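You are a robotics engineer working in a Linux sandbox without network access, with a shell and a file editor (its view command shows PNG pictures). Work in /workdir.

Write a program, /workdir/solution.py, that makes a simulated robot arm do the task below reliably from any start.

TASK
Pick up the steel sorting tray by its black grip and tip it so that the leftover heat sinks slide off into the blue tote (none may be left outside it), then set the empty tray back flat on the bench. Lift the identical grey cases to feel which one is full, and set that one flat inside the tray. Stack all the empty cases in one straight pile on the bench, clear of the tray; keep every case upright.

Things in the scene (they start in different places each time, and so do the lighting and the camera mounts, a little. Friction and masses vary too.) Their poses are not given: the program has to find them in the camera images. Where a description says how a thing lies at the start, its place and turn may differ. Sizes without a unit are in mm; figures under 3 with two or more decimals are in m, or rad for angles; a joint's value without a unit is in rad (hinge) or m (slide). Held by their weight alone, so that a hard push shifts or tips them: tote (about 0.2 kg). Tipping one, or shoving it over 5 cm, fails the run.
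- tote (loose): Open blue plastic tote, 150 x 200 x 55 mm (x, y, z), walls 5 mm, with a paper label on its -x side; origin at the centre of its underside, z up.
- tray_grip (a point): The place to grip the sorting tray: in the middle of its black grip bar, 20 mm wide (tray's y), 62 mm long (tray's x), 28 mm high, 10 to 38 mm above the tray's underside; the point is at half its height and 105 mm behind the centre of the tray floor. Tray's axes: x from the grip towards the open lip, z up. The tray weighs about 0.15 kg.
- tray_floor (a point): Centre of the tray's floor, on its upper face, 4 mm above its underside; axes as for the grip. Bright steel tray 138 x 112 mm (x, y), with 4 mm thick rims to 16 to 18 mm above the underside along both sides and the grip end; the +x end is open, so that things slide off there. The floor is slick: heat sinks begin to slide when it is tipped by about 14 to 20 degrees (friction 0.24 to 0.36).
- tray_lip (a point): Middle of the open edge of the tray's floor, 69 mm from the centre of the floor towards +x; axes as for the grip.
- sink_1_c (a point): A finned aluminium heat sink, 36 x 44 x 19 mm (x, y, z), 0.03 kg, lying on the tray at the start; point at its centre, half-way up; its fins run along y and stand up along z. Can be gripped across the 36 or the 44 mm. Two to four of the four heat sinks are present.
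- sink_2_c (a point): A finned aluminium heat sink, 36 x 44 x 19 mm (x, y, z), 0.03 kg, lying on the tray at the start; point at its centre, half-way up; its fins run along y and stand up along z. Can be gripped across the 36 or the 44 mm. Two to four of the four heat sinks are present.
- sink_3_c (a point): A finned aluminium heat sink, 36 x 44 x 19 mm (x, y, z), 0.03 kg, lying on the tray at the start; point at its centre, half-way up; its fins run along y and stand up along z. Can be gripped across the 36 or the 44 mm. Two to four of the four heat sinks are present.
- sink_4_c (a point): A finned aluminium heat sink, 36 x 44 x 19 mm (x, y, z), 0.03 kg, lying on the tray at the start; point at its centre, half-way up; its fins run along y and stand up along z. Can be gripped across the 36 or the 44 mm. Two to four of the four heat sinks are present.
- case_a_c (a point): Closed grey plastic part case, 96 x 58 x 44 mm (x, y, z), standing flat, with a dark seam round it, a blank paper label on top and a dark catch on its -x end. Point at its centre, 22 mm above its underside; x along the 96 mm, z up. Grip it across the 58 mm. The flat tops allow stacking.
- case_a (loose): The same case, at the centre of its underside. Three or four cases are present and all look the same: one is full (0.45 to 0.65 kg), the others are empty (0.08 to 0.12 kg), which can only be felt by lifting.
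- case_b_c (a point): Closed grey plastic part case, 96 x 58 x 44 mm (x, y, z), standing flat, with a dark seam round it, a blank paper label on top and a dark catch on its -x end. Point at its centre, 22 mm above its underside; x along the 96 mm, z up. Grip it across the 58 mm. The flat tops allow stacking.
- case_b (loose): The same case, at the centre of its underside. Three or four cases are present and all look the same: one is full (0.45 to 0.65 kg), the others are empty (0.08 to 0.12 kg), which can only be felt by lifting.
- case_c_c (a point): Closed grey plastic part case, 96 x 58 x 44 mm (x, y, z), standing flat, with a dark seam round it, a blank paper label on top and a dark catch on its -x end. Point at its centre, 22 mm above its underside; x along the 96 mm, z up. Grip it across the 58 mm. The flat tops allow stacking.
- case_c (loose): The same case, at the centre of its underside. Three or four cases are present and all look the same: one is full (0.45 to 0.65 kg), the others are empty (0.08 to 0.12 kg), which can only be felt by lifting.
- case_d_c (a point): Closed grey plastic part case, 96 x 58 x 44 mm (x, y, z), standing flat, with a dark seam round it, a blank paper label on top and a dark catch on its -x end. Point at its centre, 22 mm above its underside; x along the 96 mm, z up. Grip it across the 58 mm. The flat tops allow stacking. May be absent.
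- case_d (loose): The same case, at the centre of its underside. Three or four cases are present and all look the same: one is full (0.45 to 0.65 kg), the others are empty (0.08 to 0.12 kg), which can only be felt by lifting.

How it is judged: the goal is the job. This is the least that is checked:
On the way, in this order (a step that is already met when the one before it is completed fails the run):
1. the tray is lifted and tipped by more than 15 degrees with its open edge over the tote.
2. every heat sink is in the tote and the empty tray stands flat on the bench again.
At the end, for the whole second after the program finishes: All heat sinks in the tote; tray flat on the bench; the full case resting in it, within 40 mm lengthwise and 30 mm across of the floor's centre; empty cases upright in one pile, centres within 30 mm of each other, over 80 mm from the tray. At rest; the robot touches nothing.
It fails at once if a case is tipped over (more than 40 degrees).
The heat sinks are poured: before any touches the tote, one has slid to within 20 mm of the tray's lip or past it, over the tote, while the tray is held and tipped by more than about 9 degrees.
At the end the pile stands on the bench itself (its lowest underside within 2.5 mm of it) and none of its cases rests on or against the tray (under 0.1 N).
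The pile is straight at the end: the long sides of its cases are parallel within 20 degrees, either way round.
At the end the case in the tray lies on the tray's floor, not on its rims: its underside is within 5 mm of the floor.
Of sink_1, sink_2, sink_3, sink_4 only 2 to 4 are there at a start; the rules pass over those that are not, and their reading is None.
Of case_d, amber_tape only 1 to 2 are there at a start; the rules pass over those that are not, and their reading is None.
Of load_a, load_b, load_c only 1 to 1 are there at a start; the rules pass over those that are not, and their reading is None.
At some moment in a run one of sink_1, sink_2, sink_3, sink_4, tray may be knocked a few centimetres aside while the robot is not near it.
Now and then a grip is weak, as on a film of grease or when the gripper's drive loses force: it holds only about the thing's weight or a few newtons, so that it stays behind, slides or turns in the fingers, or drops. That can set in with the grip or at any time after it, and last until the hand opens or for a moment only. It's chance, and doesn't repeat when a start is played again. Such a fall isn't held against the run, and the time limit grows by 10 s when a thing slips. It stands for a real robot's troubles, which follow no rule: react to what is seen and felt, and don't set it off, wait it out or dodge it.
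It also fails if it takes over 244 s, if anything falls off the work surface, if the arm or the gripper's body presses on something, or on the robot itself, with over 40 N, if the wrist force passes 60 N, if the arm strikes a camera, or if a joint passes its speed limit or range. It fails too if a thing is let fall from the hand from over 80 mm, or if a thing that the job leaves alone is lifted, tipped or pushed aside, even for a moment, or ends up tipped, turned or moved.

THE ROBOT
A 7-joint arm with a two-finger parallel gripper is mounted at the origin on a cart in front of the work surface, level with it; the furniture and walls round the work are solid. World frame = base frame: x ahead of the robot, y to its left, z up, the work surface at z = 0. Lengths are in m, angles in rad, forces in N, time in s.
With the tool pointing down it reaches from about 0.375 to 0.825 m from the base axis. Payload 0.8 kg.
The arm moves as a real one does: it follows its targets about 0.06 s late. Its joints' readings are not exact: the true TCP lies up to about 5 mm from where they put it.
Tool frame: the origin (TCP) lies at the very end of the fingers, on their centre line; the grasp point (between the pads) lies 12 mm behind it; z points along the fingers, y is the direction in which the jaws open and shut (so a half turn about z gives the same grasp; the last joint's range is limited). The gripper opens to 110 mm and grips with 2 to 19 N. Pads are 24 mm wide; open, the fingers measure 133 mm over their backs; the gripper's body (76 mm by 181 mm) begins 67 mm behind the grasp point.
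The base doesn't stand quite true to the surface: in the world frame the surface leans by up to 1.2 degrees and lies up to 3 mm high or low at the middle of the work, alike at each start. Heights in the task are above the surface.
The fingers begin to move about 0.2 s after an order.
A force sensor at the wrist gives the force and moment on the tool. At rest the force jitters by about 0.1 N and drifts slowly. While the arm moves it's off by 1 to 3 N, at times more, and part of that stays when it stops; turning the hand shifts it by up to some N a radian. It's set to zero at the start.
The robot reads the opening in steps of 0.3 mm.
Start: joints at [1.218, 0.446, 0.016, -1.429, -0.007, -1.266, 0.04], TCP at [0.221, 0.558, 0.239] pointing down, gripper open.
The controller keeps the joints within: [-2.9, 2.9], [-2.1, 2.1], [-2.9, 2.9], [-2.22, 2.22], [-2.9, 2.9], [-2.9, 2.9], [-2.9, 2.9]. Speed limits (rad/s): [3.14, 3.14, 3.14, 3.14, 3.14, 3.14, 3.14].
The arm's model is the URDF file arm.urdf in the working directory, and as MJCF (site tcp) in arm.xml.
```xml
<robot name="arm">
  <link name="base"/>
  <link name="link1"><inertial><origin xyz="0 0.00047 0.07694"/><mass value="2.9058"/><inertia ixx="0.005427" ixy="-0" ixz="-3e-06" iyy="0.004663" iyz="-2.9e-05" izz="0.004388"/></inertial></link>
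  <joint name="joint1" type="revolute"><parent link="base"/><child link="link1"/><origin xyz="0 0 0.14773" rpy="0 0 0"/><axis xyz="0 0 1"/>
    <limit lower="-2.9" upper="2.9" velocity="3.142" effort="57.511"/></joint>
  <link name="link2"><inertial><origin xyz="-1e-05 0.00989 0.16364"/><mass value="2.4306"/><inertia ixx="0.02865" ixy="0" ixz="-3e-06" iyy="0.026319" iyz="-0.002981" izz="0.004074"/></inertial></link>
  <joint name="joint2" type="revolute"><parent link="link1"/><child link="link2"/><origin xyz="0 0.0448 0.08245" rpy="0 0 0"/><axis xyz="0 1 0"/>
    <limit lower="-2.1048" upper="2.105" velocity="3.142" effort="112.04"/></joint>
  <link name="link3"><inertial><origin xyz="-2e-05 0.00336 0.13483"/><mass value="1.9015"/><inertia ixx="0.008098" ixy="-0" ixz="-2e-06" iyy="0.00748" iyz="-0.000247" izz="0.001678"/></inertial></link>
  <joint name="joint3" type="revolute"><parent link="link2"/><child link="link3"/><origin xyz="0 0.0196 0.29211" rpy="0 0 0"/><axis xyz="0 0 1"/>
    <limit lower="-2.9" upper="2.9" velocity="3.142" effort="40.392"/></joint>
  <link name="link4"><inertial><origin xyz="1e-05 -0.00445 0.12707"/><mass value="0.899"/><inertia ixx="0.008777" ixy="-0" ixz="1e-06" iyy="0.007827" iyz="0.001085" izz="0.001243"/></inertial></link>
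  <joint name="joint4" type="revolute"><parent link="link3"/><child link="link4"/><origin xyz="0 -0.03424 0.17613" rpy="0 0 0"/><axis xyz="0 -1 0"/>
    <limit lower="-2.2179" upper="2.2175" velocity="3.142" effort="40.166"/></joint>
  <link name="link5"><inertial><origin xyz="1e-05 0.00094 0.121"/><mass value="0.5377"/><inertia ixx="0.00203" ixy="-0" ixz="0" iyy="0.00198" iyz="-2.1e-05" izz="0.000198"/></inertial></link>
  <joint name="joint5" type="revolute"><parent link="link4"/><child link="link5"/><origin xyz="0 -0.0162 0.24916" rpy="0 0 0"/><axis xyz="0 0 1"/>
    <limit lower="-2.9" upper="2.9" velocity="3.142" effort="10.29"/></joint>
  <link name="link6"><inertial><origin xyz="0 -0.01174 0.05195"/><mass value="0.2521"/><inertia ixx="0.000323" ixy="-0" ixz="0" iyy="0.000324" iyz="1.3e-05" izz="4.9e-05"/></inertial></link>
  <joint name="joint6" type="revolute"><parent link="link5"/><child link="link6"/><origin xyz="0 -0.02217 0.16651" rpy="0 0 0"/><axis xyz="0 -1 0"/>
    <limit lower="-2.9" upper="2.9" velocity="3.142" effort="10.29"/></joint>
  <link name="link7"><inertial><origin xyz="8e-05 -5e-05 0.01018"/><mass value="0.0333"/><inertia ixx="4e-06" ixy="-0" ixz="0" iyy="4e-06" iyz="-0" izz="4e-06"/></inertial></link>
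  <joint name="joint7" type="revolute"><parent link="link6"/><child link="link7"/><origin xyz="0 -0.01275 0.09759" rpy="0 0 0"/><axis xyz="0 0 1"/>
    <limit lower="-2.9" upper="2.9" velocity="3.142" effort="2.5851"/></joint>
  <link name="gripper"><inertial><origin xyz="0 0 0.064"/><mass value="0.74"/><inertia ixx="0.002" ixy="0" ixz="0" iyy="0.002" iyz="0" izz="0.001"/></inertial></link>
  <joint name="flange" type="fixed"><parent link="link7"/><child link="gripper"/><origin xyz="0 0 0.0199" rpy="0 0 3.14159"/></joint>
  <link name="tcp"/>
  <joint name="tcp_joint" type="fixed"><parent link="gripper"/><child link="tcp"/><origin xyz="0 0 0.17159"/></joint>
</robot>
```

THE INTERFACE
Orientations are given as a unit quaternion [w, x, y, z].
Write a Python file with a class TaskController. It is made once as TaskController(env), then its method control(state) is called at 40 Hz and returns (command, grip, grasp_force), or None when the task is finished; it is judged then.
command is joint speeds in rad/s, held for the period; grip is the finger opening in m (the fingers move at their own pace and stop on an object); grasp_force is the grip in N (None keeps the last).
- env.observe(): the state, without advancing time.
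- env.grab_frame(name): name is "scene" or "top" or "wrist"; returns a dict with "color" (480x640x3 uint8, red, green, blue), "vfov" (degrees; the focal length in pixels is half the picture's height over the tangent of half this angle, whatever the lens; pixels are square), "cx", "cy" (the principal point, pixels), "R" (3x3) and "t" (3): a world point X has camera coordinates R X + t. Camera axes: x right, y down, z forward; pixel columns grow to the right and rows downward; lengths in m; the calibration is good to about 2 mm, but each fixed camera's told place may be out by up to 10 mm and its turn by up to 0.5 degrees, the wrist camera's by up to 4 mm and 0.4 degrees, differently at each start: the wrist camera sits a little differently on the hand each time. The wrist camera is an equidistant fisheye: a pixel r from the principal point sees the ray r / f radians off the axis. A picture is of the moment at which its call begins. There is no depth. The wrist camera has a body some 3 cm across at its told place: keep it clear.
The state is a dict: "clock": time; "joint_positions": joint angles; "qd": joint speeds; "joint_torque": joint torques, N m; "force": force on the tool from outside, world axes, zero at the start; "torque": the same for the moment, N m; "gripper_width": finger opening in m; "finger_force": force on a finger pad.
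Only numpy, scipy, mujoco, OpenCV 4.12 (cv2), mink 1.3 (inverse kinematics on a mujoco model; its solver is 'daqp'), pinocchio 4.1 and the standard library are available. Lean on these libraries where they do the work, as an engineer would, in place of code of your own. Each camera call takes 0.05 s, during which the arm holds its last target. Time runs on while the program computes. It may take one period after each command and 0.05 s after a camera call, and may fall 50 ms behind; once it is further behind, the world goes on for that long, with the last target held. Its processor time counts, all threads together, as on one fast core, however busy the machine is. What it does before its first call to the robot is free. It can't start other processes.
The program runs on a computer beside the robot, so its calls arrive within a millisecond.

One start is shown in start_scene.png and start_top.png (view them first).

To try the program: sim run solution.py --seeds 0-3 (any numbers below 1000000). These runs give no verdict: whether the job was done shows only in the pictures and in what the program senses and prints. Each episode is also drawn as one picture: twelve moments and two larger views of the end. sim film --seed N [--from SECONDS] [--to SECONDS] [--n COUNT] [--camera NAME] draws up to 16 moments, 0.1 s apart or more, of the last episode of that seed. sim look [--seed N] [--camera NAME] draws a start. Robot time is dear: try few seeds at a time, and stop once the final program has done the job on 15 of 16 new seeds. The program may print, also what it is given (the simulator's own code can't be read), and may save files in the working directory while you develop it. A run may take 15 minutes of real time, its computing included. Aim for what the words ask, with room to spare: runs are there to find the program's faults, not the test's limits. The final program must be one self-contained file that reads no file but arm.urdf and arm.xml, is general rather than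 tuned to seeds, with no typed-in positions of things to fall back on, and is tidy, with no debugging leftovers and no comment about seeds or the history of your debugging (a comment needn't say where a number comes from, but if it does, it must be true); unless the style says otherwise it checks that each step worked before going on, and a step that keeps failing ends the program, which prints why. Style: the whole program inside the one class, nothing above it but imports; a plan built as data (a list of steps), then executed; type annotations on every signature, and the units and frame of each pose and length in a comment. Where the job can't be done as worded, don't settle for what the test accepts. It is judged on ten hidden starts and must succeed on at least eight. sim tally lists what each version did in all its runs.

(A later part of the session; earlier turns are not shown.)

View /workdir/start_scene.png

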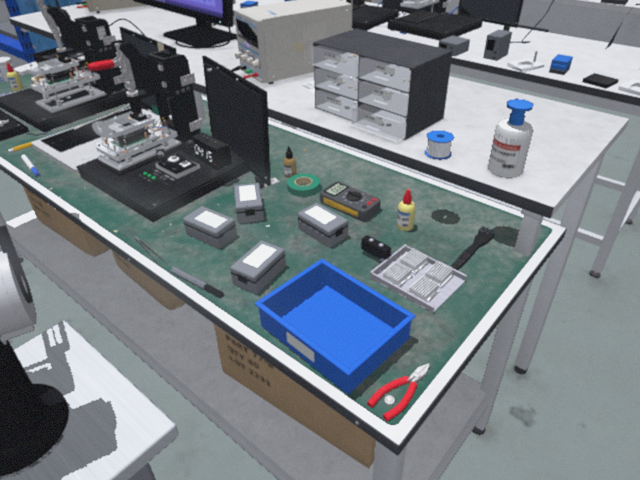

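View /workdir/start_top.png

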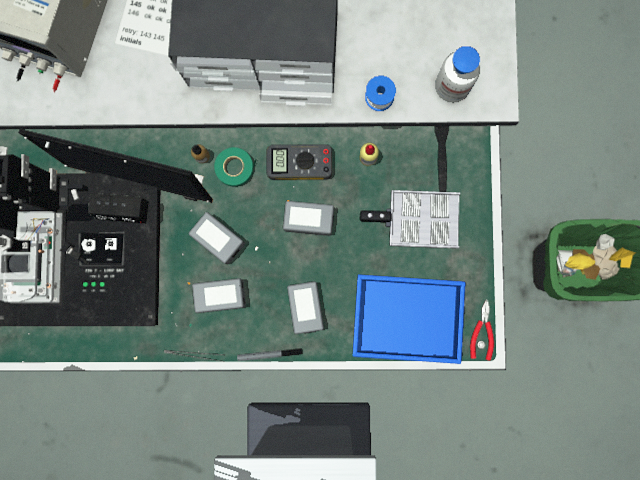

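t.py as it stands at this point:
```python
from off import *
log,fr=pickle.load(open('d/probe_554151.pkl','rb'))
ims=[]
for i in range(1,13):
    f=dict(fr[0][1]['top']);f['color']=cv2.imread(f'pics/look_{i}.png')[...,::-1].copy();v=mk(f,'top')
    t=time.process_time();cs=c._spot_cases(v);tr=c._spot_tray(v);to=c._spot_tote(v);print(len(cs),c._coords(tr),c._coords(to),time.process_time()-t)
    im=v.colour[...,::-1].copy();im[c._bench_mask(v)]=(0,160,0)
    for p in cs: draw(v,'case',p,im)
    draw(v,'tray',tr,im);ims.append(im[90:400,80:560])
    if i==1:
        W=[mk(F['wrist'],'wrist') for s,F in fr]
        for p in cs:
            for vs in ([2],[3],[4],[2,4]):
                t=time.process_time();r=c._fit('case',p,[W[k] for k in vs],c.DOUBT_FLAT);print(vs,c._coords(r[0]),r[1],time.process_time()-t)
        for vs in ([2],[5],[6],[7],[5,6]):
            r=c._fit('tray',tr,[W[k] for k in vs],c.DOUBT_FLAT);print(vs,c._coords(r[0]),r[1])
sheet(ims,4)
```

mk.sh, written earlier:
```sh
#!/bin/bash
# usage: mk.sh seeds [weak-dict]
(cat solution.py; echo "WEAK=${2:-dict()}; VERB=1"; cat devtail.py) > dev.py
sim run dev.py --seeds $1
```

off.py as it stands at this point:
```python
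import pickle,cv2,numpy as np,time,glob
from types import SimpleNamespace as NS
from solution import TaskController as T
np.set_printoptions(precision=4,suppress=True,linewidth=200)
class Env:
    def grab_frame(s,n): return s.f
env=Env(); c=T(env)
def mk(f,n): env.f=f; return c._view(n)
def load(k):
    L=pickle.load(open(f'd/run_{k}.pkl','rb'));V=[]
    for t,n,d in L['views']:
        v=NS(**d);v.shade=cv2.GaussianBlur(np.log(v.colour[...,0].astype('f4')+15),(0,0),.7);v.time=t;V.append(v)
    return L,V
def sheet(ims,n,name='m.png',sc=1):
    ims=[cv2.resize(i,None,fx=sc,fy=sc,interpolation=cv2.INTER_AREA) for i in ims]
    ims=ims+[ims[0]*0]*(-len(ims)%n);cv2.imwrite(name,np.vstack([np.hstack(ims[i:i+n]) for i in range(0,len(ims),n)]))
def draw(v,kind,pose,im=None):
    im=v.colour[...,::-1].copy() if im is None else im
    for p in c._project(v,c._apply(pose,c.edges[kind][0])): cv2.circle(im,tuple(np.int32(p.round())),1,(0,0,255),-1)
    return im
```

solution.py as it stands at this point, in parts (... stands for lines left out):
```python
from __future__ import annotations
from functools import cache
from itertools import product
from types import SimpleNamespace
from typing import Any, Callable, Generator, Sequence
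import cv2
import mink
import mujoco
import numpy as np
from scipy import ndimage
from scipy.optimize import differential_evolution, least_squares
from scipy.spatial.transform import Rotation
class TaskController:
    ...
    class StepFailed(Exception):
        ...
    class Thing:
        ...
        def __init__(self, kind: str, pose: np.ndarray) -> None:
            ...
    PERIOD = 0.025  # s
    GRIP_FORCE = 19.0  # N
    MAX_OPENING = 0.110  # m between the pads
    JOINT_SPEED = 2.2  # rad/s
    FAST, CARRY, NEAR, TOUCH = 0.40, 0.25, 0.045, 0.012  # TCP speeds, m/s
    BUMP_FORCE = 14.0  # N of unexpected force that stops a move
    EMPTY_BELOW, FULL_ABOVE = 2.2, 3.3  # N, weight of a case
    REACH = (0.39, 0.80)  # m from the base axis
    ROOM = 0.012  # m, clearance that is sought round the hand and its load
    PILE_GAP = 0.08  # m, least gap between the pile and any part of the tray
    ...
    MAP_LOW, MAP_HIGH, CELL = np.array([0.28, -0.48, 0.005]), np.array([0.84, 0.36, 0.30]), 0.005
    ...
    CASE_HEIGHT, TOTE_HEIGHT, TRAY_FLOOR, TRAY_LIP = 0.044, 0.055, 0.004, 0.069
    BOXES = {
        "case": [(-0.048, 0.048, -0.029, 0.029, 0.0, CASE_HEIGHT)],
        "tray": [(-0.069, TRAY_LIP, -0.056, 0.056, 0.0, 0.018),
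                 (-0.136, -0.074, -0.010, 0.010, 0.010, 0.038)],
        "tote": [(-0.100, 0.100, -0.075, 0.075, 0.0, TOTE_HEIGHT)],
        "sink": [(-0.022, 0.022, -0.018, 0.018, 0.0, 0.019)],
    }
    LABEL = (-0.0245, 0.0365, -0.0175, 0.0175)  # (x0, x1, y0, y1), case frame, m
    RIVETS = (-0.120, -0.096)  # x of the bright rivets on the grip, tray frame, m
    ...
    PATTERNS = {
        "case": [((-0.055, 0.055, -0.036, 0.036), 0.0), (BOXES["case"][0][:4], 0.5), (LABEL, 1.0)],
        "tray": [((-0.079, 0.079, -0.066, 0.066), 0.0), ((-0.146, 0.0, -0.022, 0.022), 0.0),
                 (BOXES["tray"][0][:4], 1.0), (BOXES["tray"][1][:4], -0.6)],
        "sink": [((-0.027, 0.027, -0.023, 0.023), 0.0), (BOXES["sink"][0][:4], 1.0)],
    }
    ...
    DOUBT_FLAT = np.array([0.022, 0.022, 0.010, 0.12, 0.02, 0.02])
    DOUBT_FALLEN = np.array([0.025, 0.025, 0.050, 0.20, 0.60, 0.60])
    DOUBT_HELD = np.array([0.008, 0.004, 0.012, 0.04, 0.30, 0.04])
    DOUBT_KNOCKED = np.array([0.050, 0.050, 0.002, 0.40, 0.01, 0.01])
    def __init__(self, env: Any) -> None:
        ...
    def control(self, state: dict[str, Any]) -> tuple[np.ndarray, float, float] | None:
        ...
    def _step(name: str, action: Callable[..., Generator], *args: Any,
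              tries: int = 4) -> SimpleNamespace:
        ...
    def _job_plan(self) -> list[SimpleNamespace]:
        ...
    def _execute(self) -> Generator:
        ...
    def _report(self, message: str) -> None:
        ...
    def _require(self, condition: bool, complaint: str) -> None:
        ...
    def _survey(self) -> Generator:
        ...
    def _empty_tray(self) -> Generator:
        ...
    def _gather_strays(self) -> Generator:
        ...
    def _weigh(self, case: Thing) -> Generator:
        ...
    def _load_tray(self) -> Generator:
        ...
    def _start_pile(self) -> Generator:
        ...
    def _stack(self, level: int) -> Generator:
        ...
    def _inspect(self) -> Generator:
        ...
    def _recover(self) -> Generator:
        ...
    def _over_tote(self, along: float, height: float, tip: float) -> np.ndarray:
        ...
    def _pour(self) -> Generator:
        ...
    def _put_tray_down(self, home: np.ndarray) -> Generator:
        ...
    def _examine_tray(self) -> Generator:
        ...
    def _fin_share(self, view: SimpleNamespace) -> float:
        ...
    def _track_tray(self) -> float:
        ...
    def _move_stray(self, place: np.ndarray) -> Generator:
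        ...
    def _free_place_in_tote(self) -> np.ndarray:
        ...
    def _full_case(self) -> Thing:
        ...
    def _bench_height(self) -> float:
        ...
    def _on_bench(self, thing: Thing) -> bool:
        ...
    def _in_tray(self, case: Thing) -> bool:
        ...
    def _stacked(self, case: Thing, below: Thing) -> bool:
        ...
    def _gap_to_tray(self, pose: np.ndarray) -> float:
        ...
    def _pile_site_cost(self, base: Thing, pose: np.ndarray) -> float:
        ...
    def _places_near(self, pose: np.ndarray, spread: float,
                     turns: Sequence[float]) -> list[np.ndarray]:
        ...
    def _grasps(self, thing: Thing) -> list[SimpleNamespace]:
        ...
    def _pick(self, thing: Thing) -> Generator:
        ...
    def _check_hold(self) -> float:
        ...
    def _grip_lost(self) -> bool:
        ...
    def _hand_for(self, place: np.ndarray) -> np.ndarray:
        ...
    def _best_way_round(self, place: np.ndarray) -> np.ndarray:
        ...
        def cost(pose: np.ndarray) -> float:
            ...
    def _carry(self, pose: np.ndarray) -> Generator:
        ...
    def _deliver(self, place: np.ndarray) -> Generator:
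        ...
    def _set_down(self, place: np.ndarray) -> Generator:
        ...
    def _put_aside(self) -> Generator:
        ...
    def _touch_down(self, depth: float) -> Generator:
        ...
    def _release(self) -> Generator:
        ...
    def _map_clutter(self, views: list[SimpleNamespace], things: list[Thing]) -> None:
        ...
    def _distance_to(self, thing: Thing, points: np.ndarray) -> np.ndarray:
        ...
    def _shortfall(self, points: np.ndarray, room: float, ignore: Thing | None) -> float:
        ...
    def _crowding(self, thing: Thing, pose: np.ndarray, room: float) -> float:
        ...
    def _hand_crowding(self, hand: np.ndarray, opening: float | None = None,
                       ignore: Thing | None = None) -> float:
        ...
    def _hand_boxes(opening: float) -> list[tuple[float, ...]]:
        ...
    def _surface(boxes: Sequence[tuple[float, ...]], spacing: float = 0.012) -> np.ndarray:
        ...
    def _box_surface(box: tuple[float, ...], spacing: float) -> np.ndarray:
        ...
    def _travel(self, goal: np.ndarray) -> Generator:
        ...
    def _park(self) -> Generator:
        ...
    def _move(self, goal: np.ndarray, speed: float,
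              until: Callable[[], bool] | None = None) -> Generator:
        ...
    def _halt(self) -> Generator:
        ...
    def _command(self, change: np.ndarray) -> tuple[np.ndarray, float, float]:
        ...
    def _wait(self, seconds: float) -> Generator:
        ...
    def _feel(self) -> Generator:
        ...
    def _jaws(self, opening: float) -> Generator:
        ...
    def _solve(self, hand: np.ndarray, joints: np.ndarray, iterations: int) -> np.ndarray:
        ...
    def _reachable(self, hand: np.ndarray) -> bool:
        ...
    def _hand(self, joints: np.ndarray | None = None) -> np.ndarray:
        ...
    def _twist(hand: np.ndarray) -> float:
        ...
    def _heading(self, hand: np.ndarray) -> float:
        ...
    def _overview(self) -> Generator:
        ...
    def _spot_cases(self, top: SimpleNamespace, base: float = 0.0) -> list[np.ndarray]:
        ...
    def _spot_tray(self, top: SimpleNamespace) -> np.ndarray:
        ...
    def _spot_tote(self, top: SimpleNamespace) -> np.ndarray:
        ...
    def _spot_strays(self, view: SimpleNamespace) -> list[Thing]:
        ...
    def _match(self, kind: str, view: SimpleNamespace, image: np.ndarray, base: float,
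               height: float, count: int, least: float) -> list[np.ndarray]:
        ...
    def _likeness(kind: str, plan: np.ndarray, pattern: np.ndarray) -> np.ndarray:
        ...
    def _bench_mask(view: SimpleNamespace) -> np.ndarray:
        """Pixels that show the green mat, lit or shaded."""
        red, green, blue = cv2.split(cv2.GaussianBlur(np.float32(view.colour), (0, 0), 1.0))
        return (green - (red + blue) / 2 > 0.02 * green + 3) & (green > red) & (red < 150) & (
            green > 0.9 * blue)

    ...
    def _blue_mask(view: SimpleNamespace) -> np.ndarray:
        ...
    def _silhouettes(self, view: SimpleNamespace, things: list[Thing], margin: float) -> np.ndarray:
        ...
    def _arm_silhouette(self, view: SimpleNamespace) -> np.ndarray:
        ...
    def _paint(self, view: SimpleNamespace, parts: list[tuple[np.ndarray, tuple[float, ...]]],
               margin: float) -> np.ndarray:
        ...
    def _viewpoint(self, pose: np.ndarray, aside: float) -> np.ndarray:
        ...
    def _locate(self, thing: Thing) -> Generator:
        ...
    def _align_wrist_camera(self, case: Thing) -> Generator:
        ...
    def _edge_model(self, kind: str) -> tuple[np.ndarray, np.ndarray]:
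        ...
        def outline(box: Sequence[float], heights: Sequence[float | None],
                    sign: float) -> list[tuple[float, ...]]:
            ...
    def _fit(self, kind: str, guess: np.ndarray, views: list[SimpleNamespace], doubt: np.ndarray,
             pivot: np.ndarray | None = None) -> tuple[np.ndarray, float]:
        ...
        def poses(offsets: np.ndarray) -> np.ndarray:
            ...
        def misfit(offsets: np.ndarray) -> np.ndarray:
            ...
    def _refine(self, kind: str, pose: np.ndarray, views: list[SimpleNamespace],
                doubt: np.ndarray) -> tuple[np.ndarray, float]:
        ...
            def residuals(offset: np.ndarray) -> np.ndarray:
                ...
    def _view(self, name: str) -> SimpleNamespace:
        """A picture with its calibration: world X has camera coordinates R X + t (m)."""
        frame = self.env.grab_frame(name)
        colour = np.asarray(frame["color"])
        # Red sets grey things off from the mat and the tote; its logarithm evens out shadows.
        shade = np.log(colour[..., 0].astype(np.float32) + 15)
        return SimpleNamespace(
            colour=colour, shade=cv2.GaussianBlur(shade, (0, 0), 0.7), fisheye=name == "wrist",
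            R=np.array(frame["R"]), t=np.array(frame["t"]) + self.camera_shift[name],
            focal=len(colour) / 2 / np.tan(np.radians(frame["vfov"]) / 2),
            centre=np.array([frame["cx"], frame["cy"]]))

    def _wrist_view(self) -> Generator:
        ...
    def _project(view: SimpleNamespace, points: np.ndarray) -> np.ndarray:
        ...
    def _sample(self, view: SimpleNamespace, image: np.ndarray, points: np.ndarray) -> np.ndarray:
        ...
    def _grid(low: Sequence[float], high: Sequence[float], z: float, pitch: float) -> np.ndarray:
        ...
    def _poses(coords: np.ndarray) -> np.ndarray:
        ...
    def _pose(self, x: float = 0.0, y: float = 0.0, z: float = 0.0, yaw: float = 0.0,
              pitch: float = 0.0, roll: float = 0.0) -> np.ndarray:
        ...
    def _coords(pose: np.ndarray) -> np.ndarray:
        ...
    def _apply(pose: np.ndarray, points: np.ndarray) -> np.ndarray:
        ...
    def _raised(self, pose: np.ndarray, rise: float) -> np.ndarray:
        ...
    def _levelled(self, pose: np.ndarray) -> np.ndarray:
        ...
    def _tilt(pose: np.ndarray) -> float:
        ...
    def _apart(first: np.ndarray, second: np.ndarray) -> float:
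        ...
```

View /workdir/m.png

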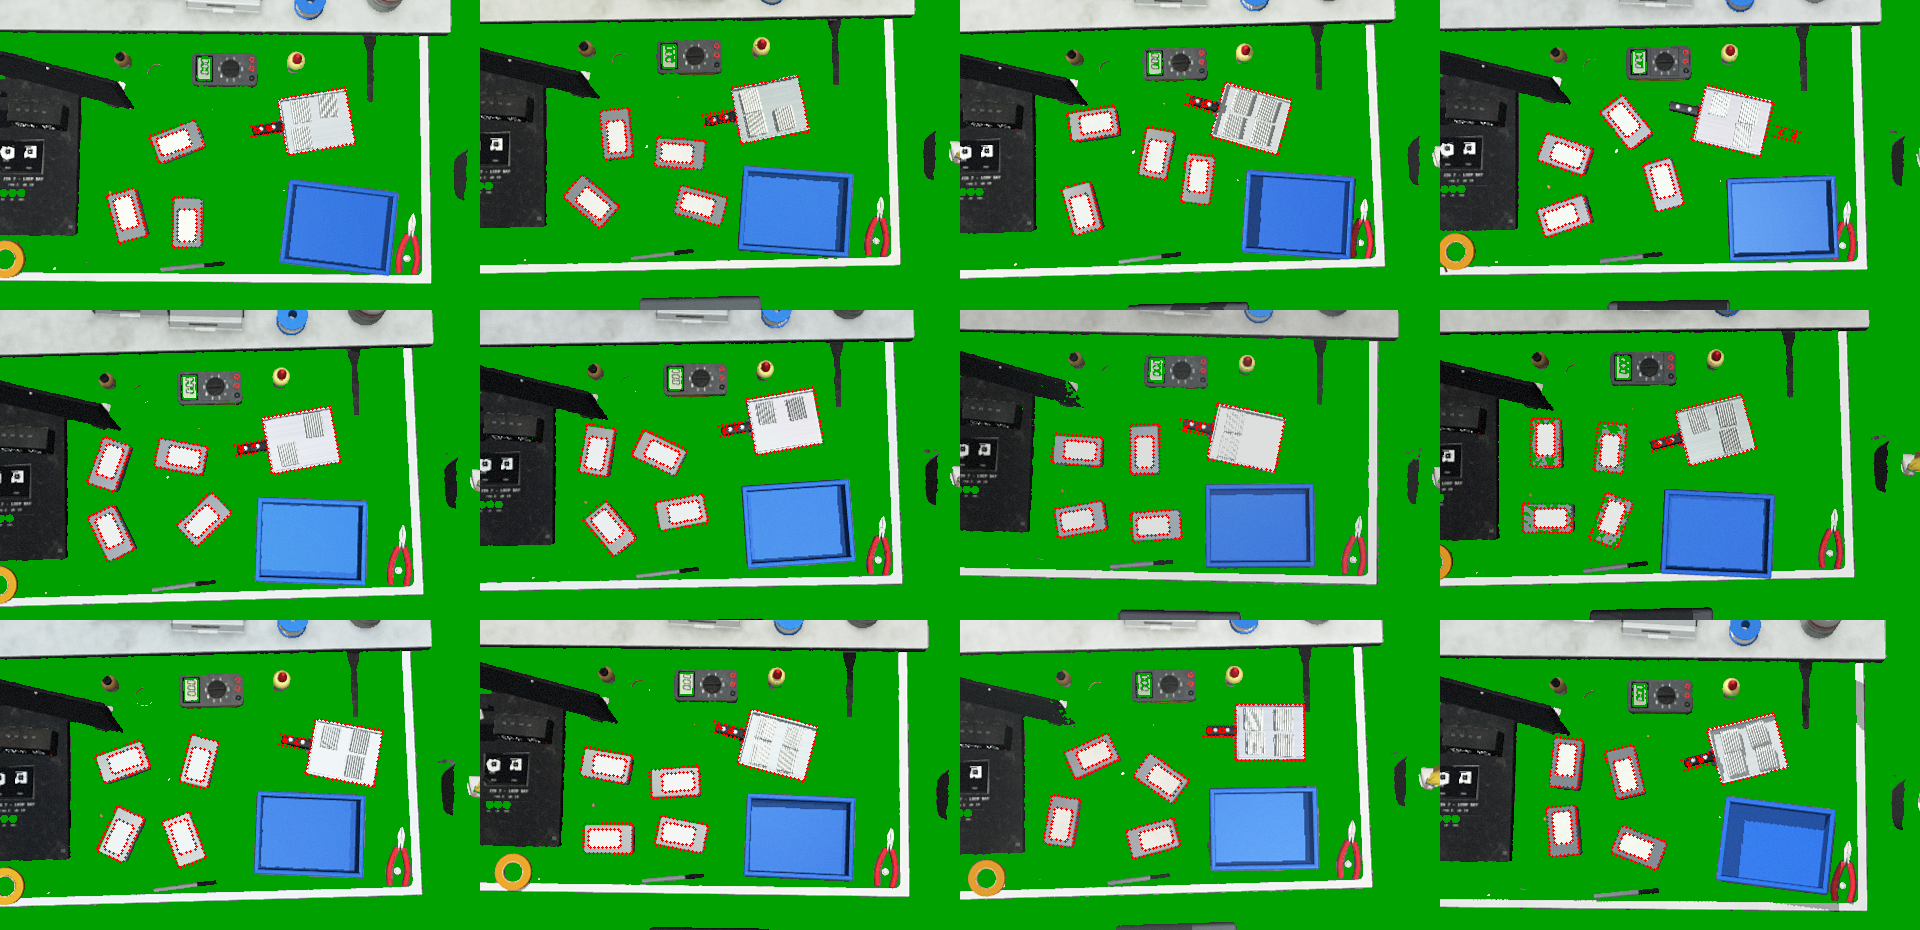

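```bash
cd /workdir; python - <<'E'
s=open('solution.py').read()
s=s.replace('''        # Red sets grey things off from the mat and the tote; its logarithm evens out shadows.
        shade = np.log(colour[..., 0].astype(np.float32) + 15)''','''        # Brightness without blue keeps the tote dark; its logarithm evens out shadows.
        shade = np.log((np.float32(colour[..., 0]) + colour[..., 1]) / 2 + 15)''')
s=s.replace('''        return (green - (red + blue) / 2 > 0.02 * green + 3) & (green > red) & (red < 150) & (
            green > 0.9 * blue)''','''        return ((green - (red + blue) / 2 > 5.5) & (green - red > 6) & (green - red < 80)
                & (green > 0.95 * blue) & (red < 150))''')
open('solution.py','w').write(s)
s=open('off.py').read()
s=s.replace("v.colour[...,0].astype('f4')+15","v.colour[...,:2].astype('f4').mean(-1)+15")
open('off.py','w').write(s)
E
python t.py | grep -v '^\[[234]\]'; time ./mk.sh 0; cat d/log_554151.txt
```

View /workdir/m.png

```text
3 [ 0.6425 -0.1925  0.     -1.3963  0.      0.    ] [ 0.4356 -0.2298  0.      1.4464  0.      0.    ] 1.7245695370000003
[2, 4] [ 0.5885  0.0787 -0.0053  1.9683  0.0106  0.0257] 0.9112903225806451 0.0880285169999997
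[2, 4] [ 0.4464  0.1735 -0.0006  0.2778  0.0048  0.0191] 0.7661290322580645 0.08063238200000011
[2, 4] [ 0.4333  0.0571 -0.0004  3.1201 -0.0444 -0.0077] 0.7903225806451613 0.10423327999999987
[5] [ 0.637  -0.1883 -0.0058 -1.3998  0.0075  0.0008] 0.7666666666666667
[6] [ 0.6368 -0.1881 -0.0057 -1.398   0.0007 -0.0077] 0.7111111111111111
[7] [ 0.6368 -0.1869 -0.0038 -1.4002 -0.0061 -0.0105] 0.7444444444444445
[5, 6] [ 0.6369 -0.1882 -0.0057 -1.3985  0.005  -0.0055] 0.7388888888888889
4 [ 0.665  -0.14    0.     -1.3963  0.      0.    ] [ 0.4654 -0.1856  0.      1.4978  0.      0.    ] 1.8192981609999999
4 [ 0.6475 -0.1425  0.     -1.8326  0.      0.    ] [ 0.4598 -0.2284  0.      1.5011  0.      0.    ] 1.701624699
4 [ 0.6425 -0.145   0.      1.309   0.      0.    ] [ 0.4528 -0.2369  0.     -1.538   0.      0.    ] 1.6362727300000008
4 [ 0.625  -0.1625  0.     -1.3963  0.      0.    ] [ 0.429  -0.1768  0.      1.5328  0.      0.    ] 1.6639854299999985
4 [ 0.6625 -0.17    0.     -1.3963  0.      0.    ] [ 0.4615 -0.1907  0.     -1.5027  0.      0.    ] 1.6911454519999989
4 [ 0.63   -0.1325  0.     -1.7453  0.      0.    ] [ 0.458  -0.156   0.      1.5708  0.      0.    ] 1.7040098599999993
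4 [ 0.645  -0.1125  0.     -1.309   0.      0.    ] [ 0.443  -0.1135  0.      1.5226  0.      0.    ] 1.8197310840000007
4 [ 0.62   -0.2475  0.     -1.7453  0.      0.    ] [ 0.4611 -0.1739  0.      1.5367  0.      0.    ] 1.7449320549999996
4 [ 0.635  -0.155   0.     -1.8326  0.      0.    ] [ 0.4557 -0.1931  0.      1.5254  0.      0.    ] 1.6475803870000014
4 [ 0.66   -0.18    0.     -1.5708  0.      0.    ] [ 0.4712 -0.1636  0.     -1.5554  0.      0.    ] 1.633093186
4 [ 0.6275 -0.175   0.     -1.309   0.      0.    ] [ 0.4403 -0.2247  0.      1.4429  0.      0.    ] 1.6543082630000008
seed 0: ran (138.6 s, 13.17 s of it while the program computed)
  peaks (forces smoothed over 0.04 s; joint_speed as a share of its limit): {'wrist_N': 4.47, 'joint_speed': 0.7}
  printed:
    key 554151
    [ 10.7 s] found the tray, the tote and 3 cases
    [ 41.3 s] 'pour the heat sinks into the tote' failed: the tray is not flat on the bench
    [ 57.1 s] 'pour the heat sinks into the tote' failed: the tray slipped as it was lifted
    [ 86.8 s] 'pour the heat sinks into the tote' failed: the tray is not flat on the bench
    [111.8 s] 'pour the heat sinks into the tote' failed: the tray is not flat on the bench
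    [136.3 s] 'pour the heat sinks into the tote' failed: the tray is not flat on the bench
    [136.3 s] giving up: 'pour the heat sinks into the tote' failed 5 times
seed 0 drawn, picture: /workdir/pics/film_4_0.png
1 run
  10.7 fit 0 case [4] [ 0.5915  0.0769 -0.0036  1.9648 -0.0156  0.0051] sup 0.98 d [-0.      0.0091 -0.0036  0.045  -0.0156  0.0051] 0.06s
  10.7 fit 1 case [5] [ 0.5909  0.077  -0.0025  1.981   0.0419  0.0011] sup 0.89 d [ 0.0003  0.0096 -0.0025  0.0611  0.0419  0.0011] 0.06s
  10.7 fit 2 case [6] [ 0.5915  0.0782 -0.0013  1.9559  0.0517  0.0193] sup 0.79 d [ 0.0013  0.0086 -0.0013  0.036   0.0517  0.0193] 0.06s
  10.7 fit 3 case [4, 5, 6] [ 0.5925  0.0778 -0.0031  1.9691  0.0239  0.0061] sup 0.88 d [ 0.0001 -0.0017 -0.0007 -0.0118 -0.018   0.0055] 0.08s
  10.7 shift {'top': array([-0.0022, -0.0075,  0.0004]), 'scene': array([0., 0., 0.]), 'wrist': array([-0.0001,  0.0021,  0.0006])}
  10.7 ## found the tray, the tote and 3 cases
  15.2 fit 4 tray [7, 8] [ 0.6359 -0.1906 -0.006  -1.3997 -0.0016 -0.0295] sup 0.79 d [-0.0039  0.0016 -0.006  -0.0034 -0.0016 -0.0295] 0.17s
  15.2 fins 1.0
  15.2 fins 1.0
  15.2 pick tray [-0.098  -0.0003  0.0112  0.      0.0016  0.0295] 0.048 cost 14.5
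  20.5 fit 5 tray [9] [ 0.6362 -0.1905  0.0125 -1.3921  0.0056  0.0049] sup 0.58 d [-0.0003 -0.0001 -0.0004  0.0079  0.0077  0.0328] 0.11s
  20.5 hold 0.00281537976988064 [ 0.0977 -0.0001 -0.0114  0.0076  0.0064  0.0033] load 2.45 w 0.020128 18.756033182144165
  29.8 strays 10 []
  29.8 fit 6 tray [11] [ 0.4407 -0.1361  0.0743 -1.7017  0.0203  0.0085] sup 0.60 d [ 0.0067 -0.0012 -0.0035 -0.0042  0.0193  0.0033] 0.10s
  29.8 hold 0.005021992906375977 [ 0.1044 -0.0013 -0.015   0.0035  0.0257  0.0066] load 2.45 w 0.019856 18.99961620569229
  33.9 fit 7 tray [12] [ 0.6349 -0.1836  0.0183 -1.149   0.0017  0.0069] sup 0.59 d [-0.0073  0.001   0.0007  0.0005  0.0027  0.0052] 0.13s
  33.9 hold -0.0002537319615501313 [ 0.0971 -0.0003 -0.014   0.004   0.0284  0.0118] load 2.45 w 0.019856 18.999925553798676
  36.0 release tray [ 0.6387 -0.1914 -0.005  -1.1496 -0.0036  0.0042] [-0.7448 -0.1375  4.624 ]
  41.3 fit 8 tray [13, 14] [ 0.6423 -0.1948 -0.0046 -1.1367 -0.0749  0.0115] sup 0.51 d [ 0.0045  0.0019  0.0005  0.0128 -0.0749  0.0115] 0.13s
  41.3 fit 9 tray [13, 14] [ 0.6423 -0.1948 -0.0045 -1.1367 -0.0727  0.0103] sup 0.52 d [ 0.0046  0.0018  0.0005  0.0128 -0.0727  0.0103] 0.18s
  41.3 fit 10 tray [13, 14] [ 0.6368 -0.1972 -0.0055 -1.1641 -0.0944 -0.0669] sup 0.58 d [ 0.0045 -0.0041 -0.0205 -0.0146 -0.0944 -0.0669] 0.21s
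  41.3 fit 11 tray [13, 14] [ 0.6368 -0.1972 -0.0055 -1.1646 -0.0922 -0.0668] sup 0.58 d [ 0.0045 -0.0041 -0.0205 -0.0151 -0.0922 -0.0668] 0.21s
  41.3 fit 12 tray [13, 14] [ 0.6368 -0.1972 -0.0055 -1.1639 -0.0947 -0.0682] sup 0.59 d [ 0.0045 -0.0041 -0.0205 -0.0143 -0.0947 -0.0682] 0.20s
  41.3 fins 0.06
  41.3 fins 0.03
  41.3 ## 'pour the heat sinks into the tote' failed: the tray is not flat on the bench
  45.5 strays 15 []
  51.0 fit 13 tray [16, 17] [ 0.6368 -0.1971 -0.0055 -1.1684 -0.0759 -0.0581] sup 0.54 d [-0.0001  0.0001  0.     -0.0045 -0.0759 -0.0581] 0.13s
  51.0 fit 14 tray [16, 17] [ 0.6419 -0.1948 -0.0047 -1.1419 -0.0656  0.0158] sup 0.48 d [-0.0002  0.0056  0.0009  0.0219 -0.0656  0.0158] 0.14s
  51.0 fit 15 tray [16, 17] [ 0.6366 -0.1971 -0.006  -1.1638 -0.0963 -0.0709] sup 0.54 d [-0.0002 -0.0002 -0.0204  0.0001 -0.0963 -0.0709] 0.17s
  51.0 fit 16 tray [16, 17] [ 0.6381 -0.1907  0.0051 -1.1476 -0.1561 -0.023 ] sup 0.79 d [-0.0054  0.0038 -0.0094  0.0163 -0.1561 -0.023 ] 0.20s
  51.0 fins 0.01
  51.0 fins 0.02
  51.0 pick tray [-0.098  0.     0.011  0.     0.    -0.   ] 0.048 cost -0.9
  57.1 fit 17 tray [18] [ 0.6376 -0.1969  0.0134 -1.1567 -0.0949 -0.0917] sup 0.36 d [ 0.0032 -0.0033 -0.0117 -0.008   0.0633 -0.0714] 0.12s
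  57.1 hold 0.019215918477021355 [ 0.1012 -0.0033 -0.0227 -0.008   0.0633 -0.0714] load 1.33 w 0.019856 18.991724252700806
  57.1 ## 'pour the heat sinks into the tote' failed: the tray slipped as it was lifted
  57.8 strays 19 []
  57.8 fit 18 tray [20] [ 0.6384 -0.1981  0.0165 -1.1118 -0.0556 -0.2045] sup 0.44 d [ 0.0017 -0.0002  0.003   0.0487  0.0341 -0.1093] 0.10s
  57.8 hold 0.006007175163638544 [ 0.1031 -0.0032 -0.0198  0.0384  0.1007 -0.1777] load 1.33 w 0.019856 18.991892337799072
  59.2 fit 19 tray [21] [ 0.6368 -0.1848  0.013  -1.1983 -0.0727  0.0425] sup 0.36 d [-0.0077  0.0002 -0.0054 -0.0492 -0.071   0.0395] 0.10s
  59.2 hold 0.015585249086729598 [ 0.0949 -0.0043 -0.0243  0.0026  0.0221 -0.1422] load 1.33 w 0.019856 18.99128168821335
  61.7 release tray [ 0.6407 -0.1907 -0.0092 -1.1466 -0.0031  0.0042] [-0.6259 -0.1488  3.6678]
  66.1 strays 22 []
  71.9 fit 20 tray [23, 24] [ 0.6404 -0.1989 -0.0047 -1.1493 -0.0778 -0.0531] sup 0.57 d [ 0.0074 -0.0036  0.0045 -0.0028 -0.0778 -0.0531] 0.14s
  71.9 fit 21 tray [23, 24] [ 0.6457 -0.1967 -0.0048 -1.1177 -0.0758  0.0118] sup 0.51 d [ 0.0075  0.0022  0.0044  0.0288 -0.0758  0.0118] 0.19s
  71.9 fit 22 tray [23, 24] [ 0.6414 -0.1926  0.005  -1.1282 -0.1576 -0.0201] sup 0.80 d [ 0.002  -0.0001 -0.0057  0.0184 -0.1576 -0.0201] 0.14s
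  71.9 fins 0.01
  71.9 fins 0.03
  71.9 pick tray [-0.098 -0.     0.011  0.     0.    -0.   ] 0.048 cost -0.9
  77.7 fit 23 tray [25] [ 0.6452 -0.1995  0.0253 -1.1224 -0.1492 -0.0109] sup 0.61 d [ 0.0076 -0.     -0.0003  0.0055  0.0102  0.0089] 0.11s
  77.7 hold 0.00026744840916477497 [ 0.1056 -0.     -0.0113  0.0055  0.0102  0.0089] load 1.78 w 0.019856 18.981186747550964
  78.1 strays 26 []
  78.1 fit 24 tray [27] [ 0.6454 -0.1996  0.0251 -1.1236 -0.1498 -0.0064] sup 0.61 d [-0.     -0.     -0.0001 -0.0005 -0.0012  0.0036] 0.09s
  78.1 hold 0.0003598772486773094 [ 0.1056 -0.0001 -0.0114  0.005   0.009   0.0124] load 1.78 w 0.019856 18.982014656066895
  79.4 fit 25 tray [28] [ 0.6394 -0.1862  0.0188 -1.1281 -0.0054  0.0026] sup 0.57 d [-0.0078 -0.0001  0.0001  0.0009 -0.0041 -0.0012] 0.13s
  79.4 hold 0.000458922067423255 [ 0.0978 -0.0002 -0.0112  0.0058  0.0049  0.0112] load 1.78 w 0.019856 18.9817813038826
  81.5 release tray [ 0.6433 -0.1926 -0.0052 -1.1274 -0.0023  0.0024] [-0.3849  0.0903  3.917 ]
  86.8 fit 26 tray [29, 30] [ 0.6418 -0.1982 -0.0049 -1.153  -0.0587 -0.0379] sup 0.56 d [ 0.0044 -0.0038  0.0003 -0.0256 -0.0587 -0.0379] 0.13s
  86.8 fit 27 tray [29, 30] [ 0.6463 -0.1964 -0.0046 -1.1224 -0.0555  0.0018] sup 0.49 d [ 0.0048  0.001   0.0006  0.005  -0.0555  0.0018] 0.18s
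  86.8 fit 28 tray [29, 30] [ 0.6427 -0.1919  0.0048 -1.1258 -0.1597 -0.0237] sup 0.82 d [-0.0009 -0.0002 -0.01    0.0016 -0.1597 -0.0237] 0.22s
  86.8 fins 0.03
  86.8 fins 0.01
  86.8 ## 'pour the heat sinks into the tote' failed: the tray is not flat on the bench
  90.7 strays 31 []
  96.4 fit 29 tray [32, 33] [ 0.6462 -0.1965 -0.0045 -1.1225 -0.0539 -0.0007] sup 0.47 d [ 0.0056  0.0011 -0.0094  0.0033 -0.0539 -0.0007] 0.14s
  96.4 fit 30 tray [32, 33] [ 0.6416 -0.1982 -0.0051 -1.1527 -0.0686 -0.0422] sup 0.57 d [ 0.0052 -0.0037 -0.0099 -0.0269 -0.0686 -0.0422] 0.20s
  96.4 fit 31 tray [32, 33] [ 0.6414 -0.1984 -0.0056 -1.1439 -0.0949 -0.0673] sup 0.56 d [ 0.0052 -0.004  -0.0305 -0.0181 -0.0949 -0.0673] 0.22s
  96.4 fit 32 tray [32, 33] [ 0.6396 -0.1972 -0.0104 -1.1407 -0.0535 -0.1115] sup 0.58 d [ 0.0034 -0.0051 -0.0352 -0.0149 -0.0535 -0.1115] 0.21s
  96.4 fit 33 tray [32, 33] [ 0.6427 -0.192   0.0048 -1.1255 -0.1577 -0.0254] sup 0.79 d [ 0.     -0.     -0.02    0.0003 -0.1577 -0.0254] 0.22s
  96.4 fins 0.01
  96.4 fins 0.05
  96.4 pick tray [-0.098  0.     0.011  0.     0.     0.   ] 0.048 cost -0.9
 102.7 fit 34 tray [34] [ 0.6466 -0.1989  0.0252 -1.1199 -0.1498 -0.0134] sup 0.63 d [ 0.0076 -0.     -0.0002  0.0054  0.0097  0.0116] 0.14s
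 102.7 hold 0.00022453337491820657 [ 0.1056 -0.     -0.0112  0.0054  0.0097  0.0116] load 1.74 w 0.019856 18.99346500635147
 103.1 strays 35 []
 103.1 fit 35 tray [36] [ 0.6467 -0.1989  0.0251 -1.1204 -0.1469 -0.0137] sup 0.61 d [ 0.     -0.      0.      0.0001  0.0022 -0.001 ] 0.10s
 103.1 hold 0.00019020085763250122 [ 0.1056 -0.     -0.0112  0.0056  0.0119  0.0107] load 1.74 w 0.019856 18.99366706609726
 104.4 fit 36 tray [37] [ 0.6407 -0.1855  0.0188 -1.1273 -0.0113  0.0061] sup 0.57 d [-0.0078 -0.0001  0.0001 -0.001  -0.0102  0.0021] 0.14s
 104.4 hold 0.0013456295088067755 [ 0.0978 -0.0001 -0.011   0.0045  0.0017  0.0128] load 1.74 w 0.019856 18.993838727474213
 106.5 release tray [ 0.6444 -0.1921 -0.0052 -1.1249 -0.0022  0.0021] [-0.4339 -0.1865  4.3042]
 111.8 fit 37 tray [38, 39] [ 0.6479 -0.1954 -0.0044 -1.1115 -0.066   0.0085] sup 0.49 d [ 0.0045  0.0017  0.0009  0.0133 -0.066   0.0085] 0.14s
 111.8 fit 38 tray [38, 39] [ 0.6481 -0.1953 -0.0047 -1.1117 -0.0752  0.0142] sup 0.52 d [ 0.0045  0.0019  0.0005  0.0132 -0.0752  0.0142] 0.18s
 111.8 fit 39 tray [38, 39] [ 0.6438 -0.1915  0.0049 -1.1224 -0.1577 -0.0224] sup 0.79 d [-0.0008 -0.0003 -0.0099  0.0025 -0.1577 -0.0224] 0.20s
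 111.8 fins 0.05
 111.8 fins 0.02
 111.8 ## 'pour the heat sinks into the tote' failed: the tray is not flat on the bench
 115.6 strays 40 []
 121.4 fit 40 tray [41, 42] [ 0.6428 -0.1978 -0.005  -1.1492 -0.0643 -0.0406] sup 0.54 d [ 0.0053 -0.0037 -0.0099 -0.0268 -0.0643 -0.0406] 0.15s
 121.4 fit 41 tray [41, 42] [ 0.643  -0.1978 -0.0048 -1.146  -0.0616 -0.0459] sup 0.56 d [ 0.0054 -0.0035 -0.0097 -0.0236 -0.0616 -0.0459] 0.18s
 121.4 fit 42 tray [41, 42] [ 0.6438 -0.1915  0.0048 -1.1221 -0.1562 -0.0223] sup 0.82 d [ 0.      0.     -0.0201  0.0003 -0.1562 -0.0223] 0.21s
 121.4 fins 0.03
 121.4 fins 0.05
 121.4 pick tray [-0.098  0.     0.011  0.     0.    -0.   ] 0.048 cost -0.9
 127.3 fit 43 tray [43] [ 0.6476 -0.1984  0.0253 -1.1168 -0.1499 -0.0122] sup 0.60 d [ 0.0076 -0.     -0.0001  0.0052  0.0081  0.0097] 0.11s
 127.3 hold -5.2636516473095196e-05 [ 0.1056 -0.     -0.0111  0.0052  0.0081  0.0097] load 1.54 w 0.019856 18.991132378578186
 127.7 strays 44 []
 127.7 fit 44 tray [45] [ 0.6479 -0.1986  0.0252 -1.1174 -0.1475 -0.0106] sup 0.61 d [ 0.0002 -0.     -0.0001 -0.0001  0.0018  0.0008] 0.10s
 127.7 hold 0.00019231103254432197 [ 0.1058 -0.0001 -0.0112  0.0051  0.0099  0.0105] load 1.54 w 0.019856 18.991016149520874
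 129.0 fit 45 tray [46] [ 0.6418 -0.1849  0.0187 -1.1221 -0.0097  0.0042] sup 0.57 d [-0.0079 -0.      0.      0.0008 -0.0086  0.0003] 0.12s
 129.0 hold 0.0011608673349655443 [ 0.0978 -0.0001 -0.0111  0.0058  0.0013  0.0109] load 1.54 w 0.019856 18.99104207754135
 131.1 release tray [ 0.6456 -0.1915 -0.0053 -1.1213 -0.0022  0.0022] [-0.2085  0.0778  3.7087]
 136.3 fit 46 tray [47, 48] [ 0.6487 -0.1952 -0.0047 -1.115  -0.0598  0.0056] sup 0.49 d [ 0.0047  0.0012  0.0006  0.0063 -0.0598  0.0056] 0.12s
 136.3 fit 47 tray [47, 48] [ 0.6487 -0.1954 -0.0047 -1.1157 -0.0528  0.0026] sup 0.49 d [ 0.0048  0.001   0.0005  0.0056 -0.0528  0.0026] 0.14s
 136.3 fit 48 tray [47, 48] [ 0.643  -0.1973 -0.0072 -1.1263 -0.1102 -0.1082] sup 0.55 d [ 0.0041 -0.0049 -0.0219 -0.005  -0.1102 -0.1082] 0.21s
 136.3 fit 49 tray [47, 48] [ 0.6437 -0.1974 -0.0059 -1.1378 -0.0963 -0.0661] sup 0.56 d [ 0.0044 -0.0043 -0.0206 -0.0165 -0.0963 -0.0661] 0.20s
 136.3 fit 50 tray [47, 48] [ 0.645  -0.1908  0.0049 -1.1202 -0.1577 -0.0228] sup 0.83 d [-0.0008 -0.0003 -0.0098  0.0011 -0.1577 -0.0228] 0.20s
 136.3 fins 0.05
 136.3 fins 0.01
 136.3 ## 'pour the heat sinks into the tote' failed: the tray is not flat on the bench
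 136.3 ## giving up: 'pour the heat sinks into the tote' failed 5 times

real	3m1.993s
user	0m0.033s
sys	0m0.015s
```

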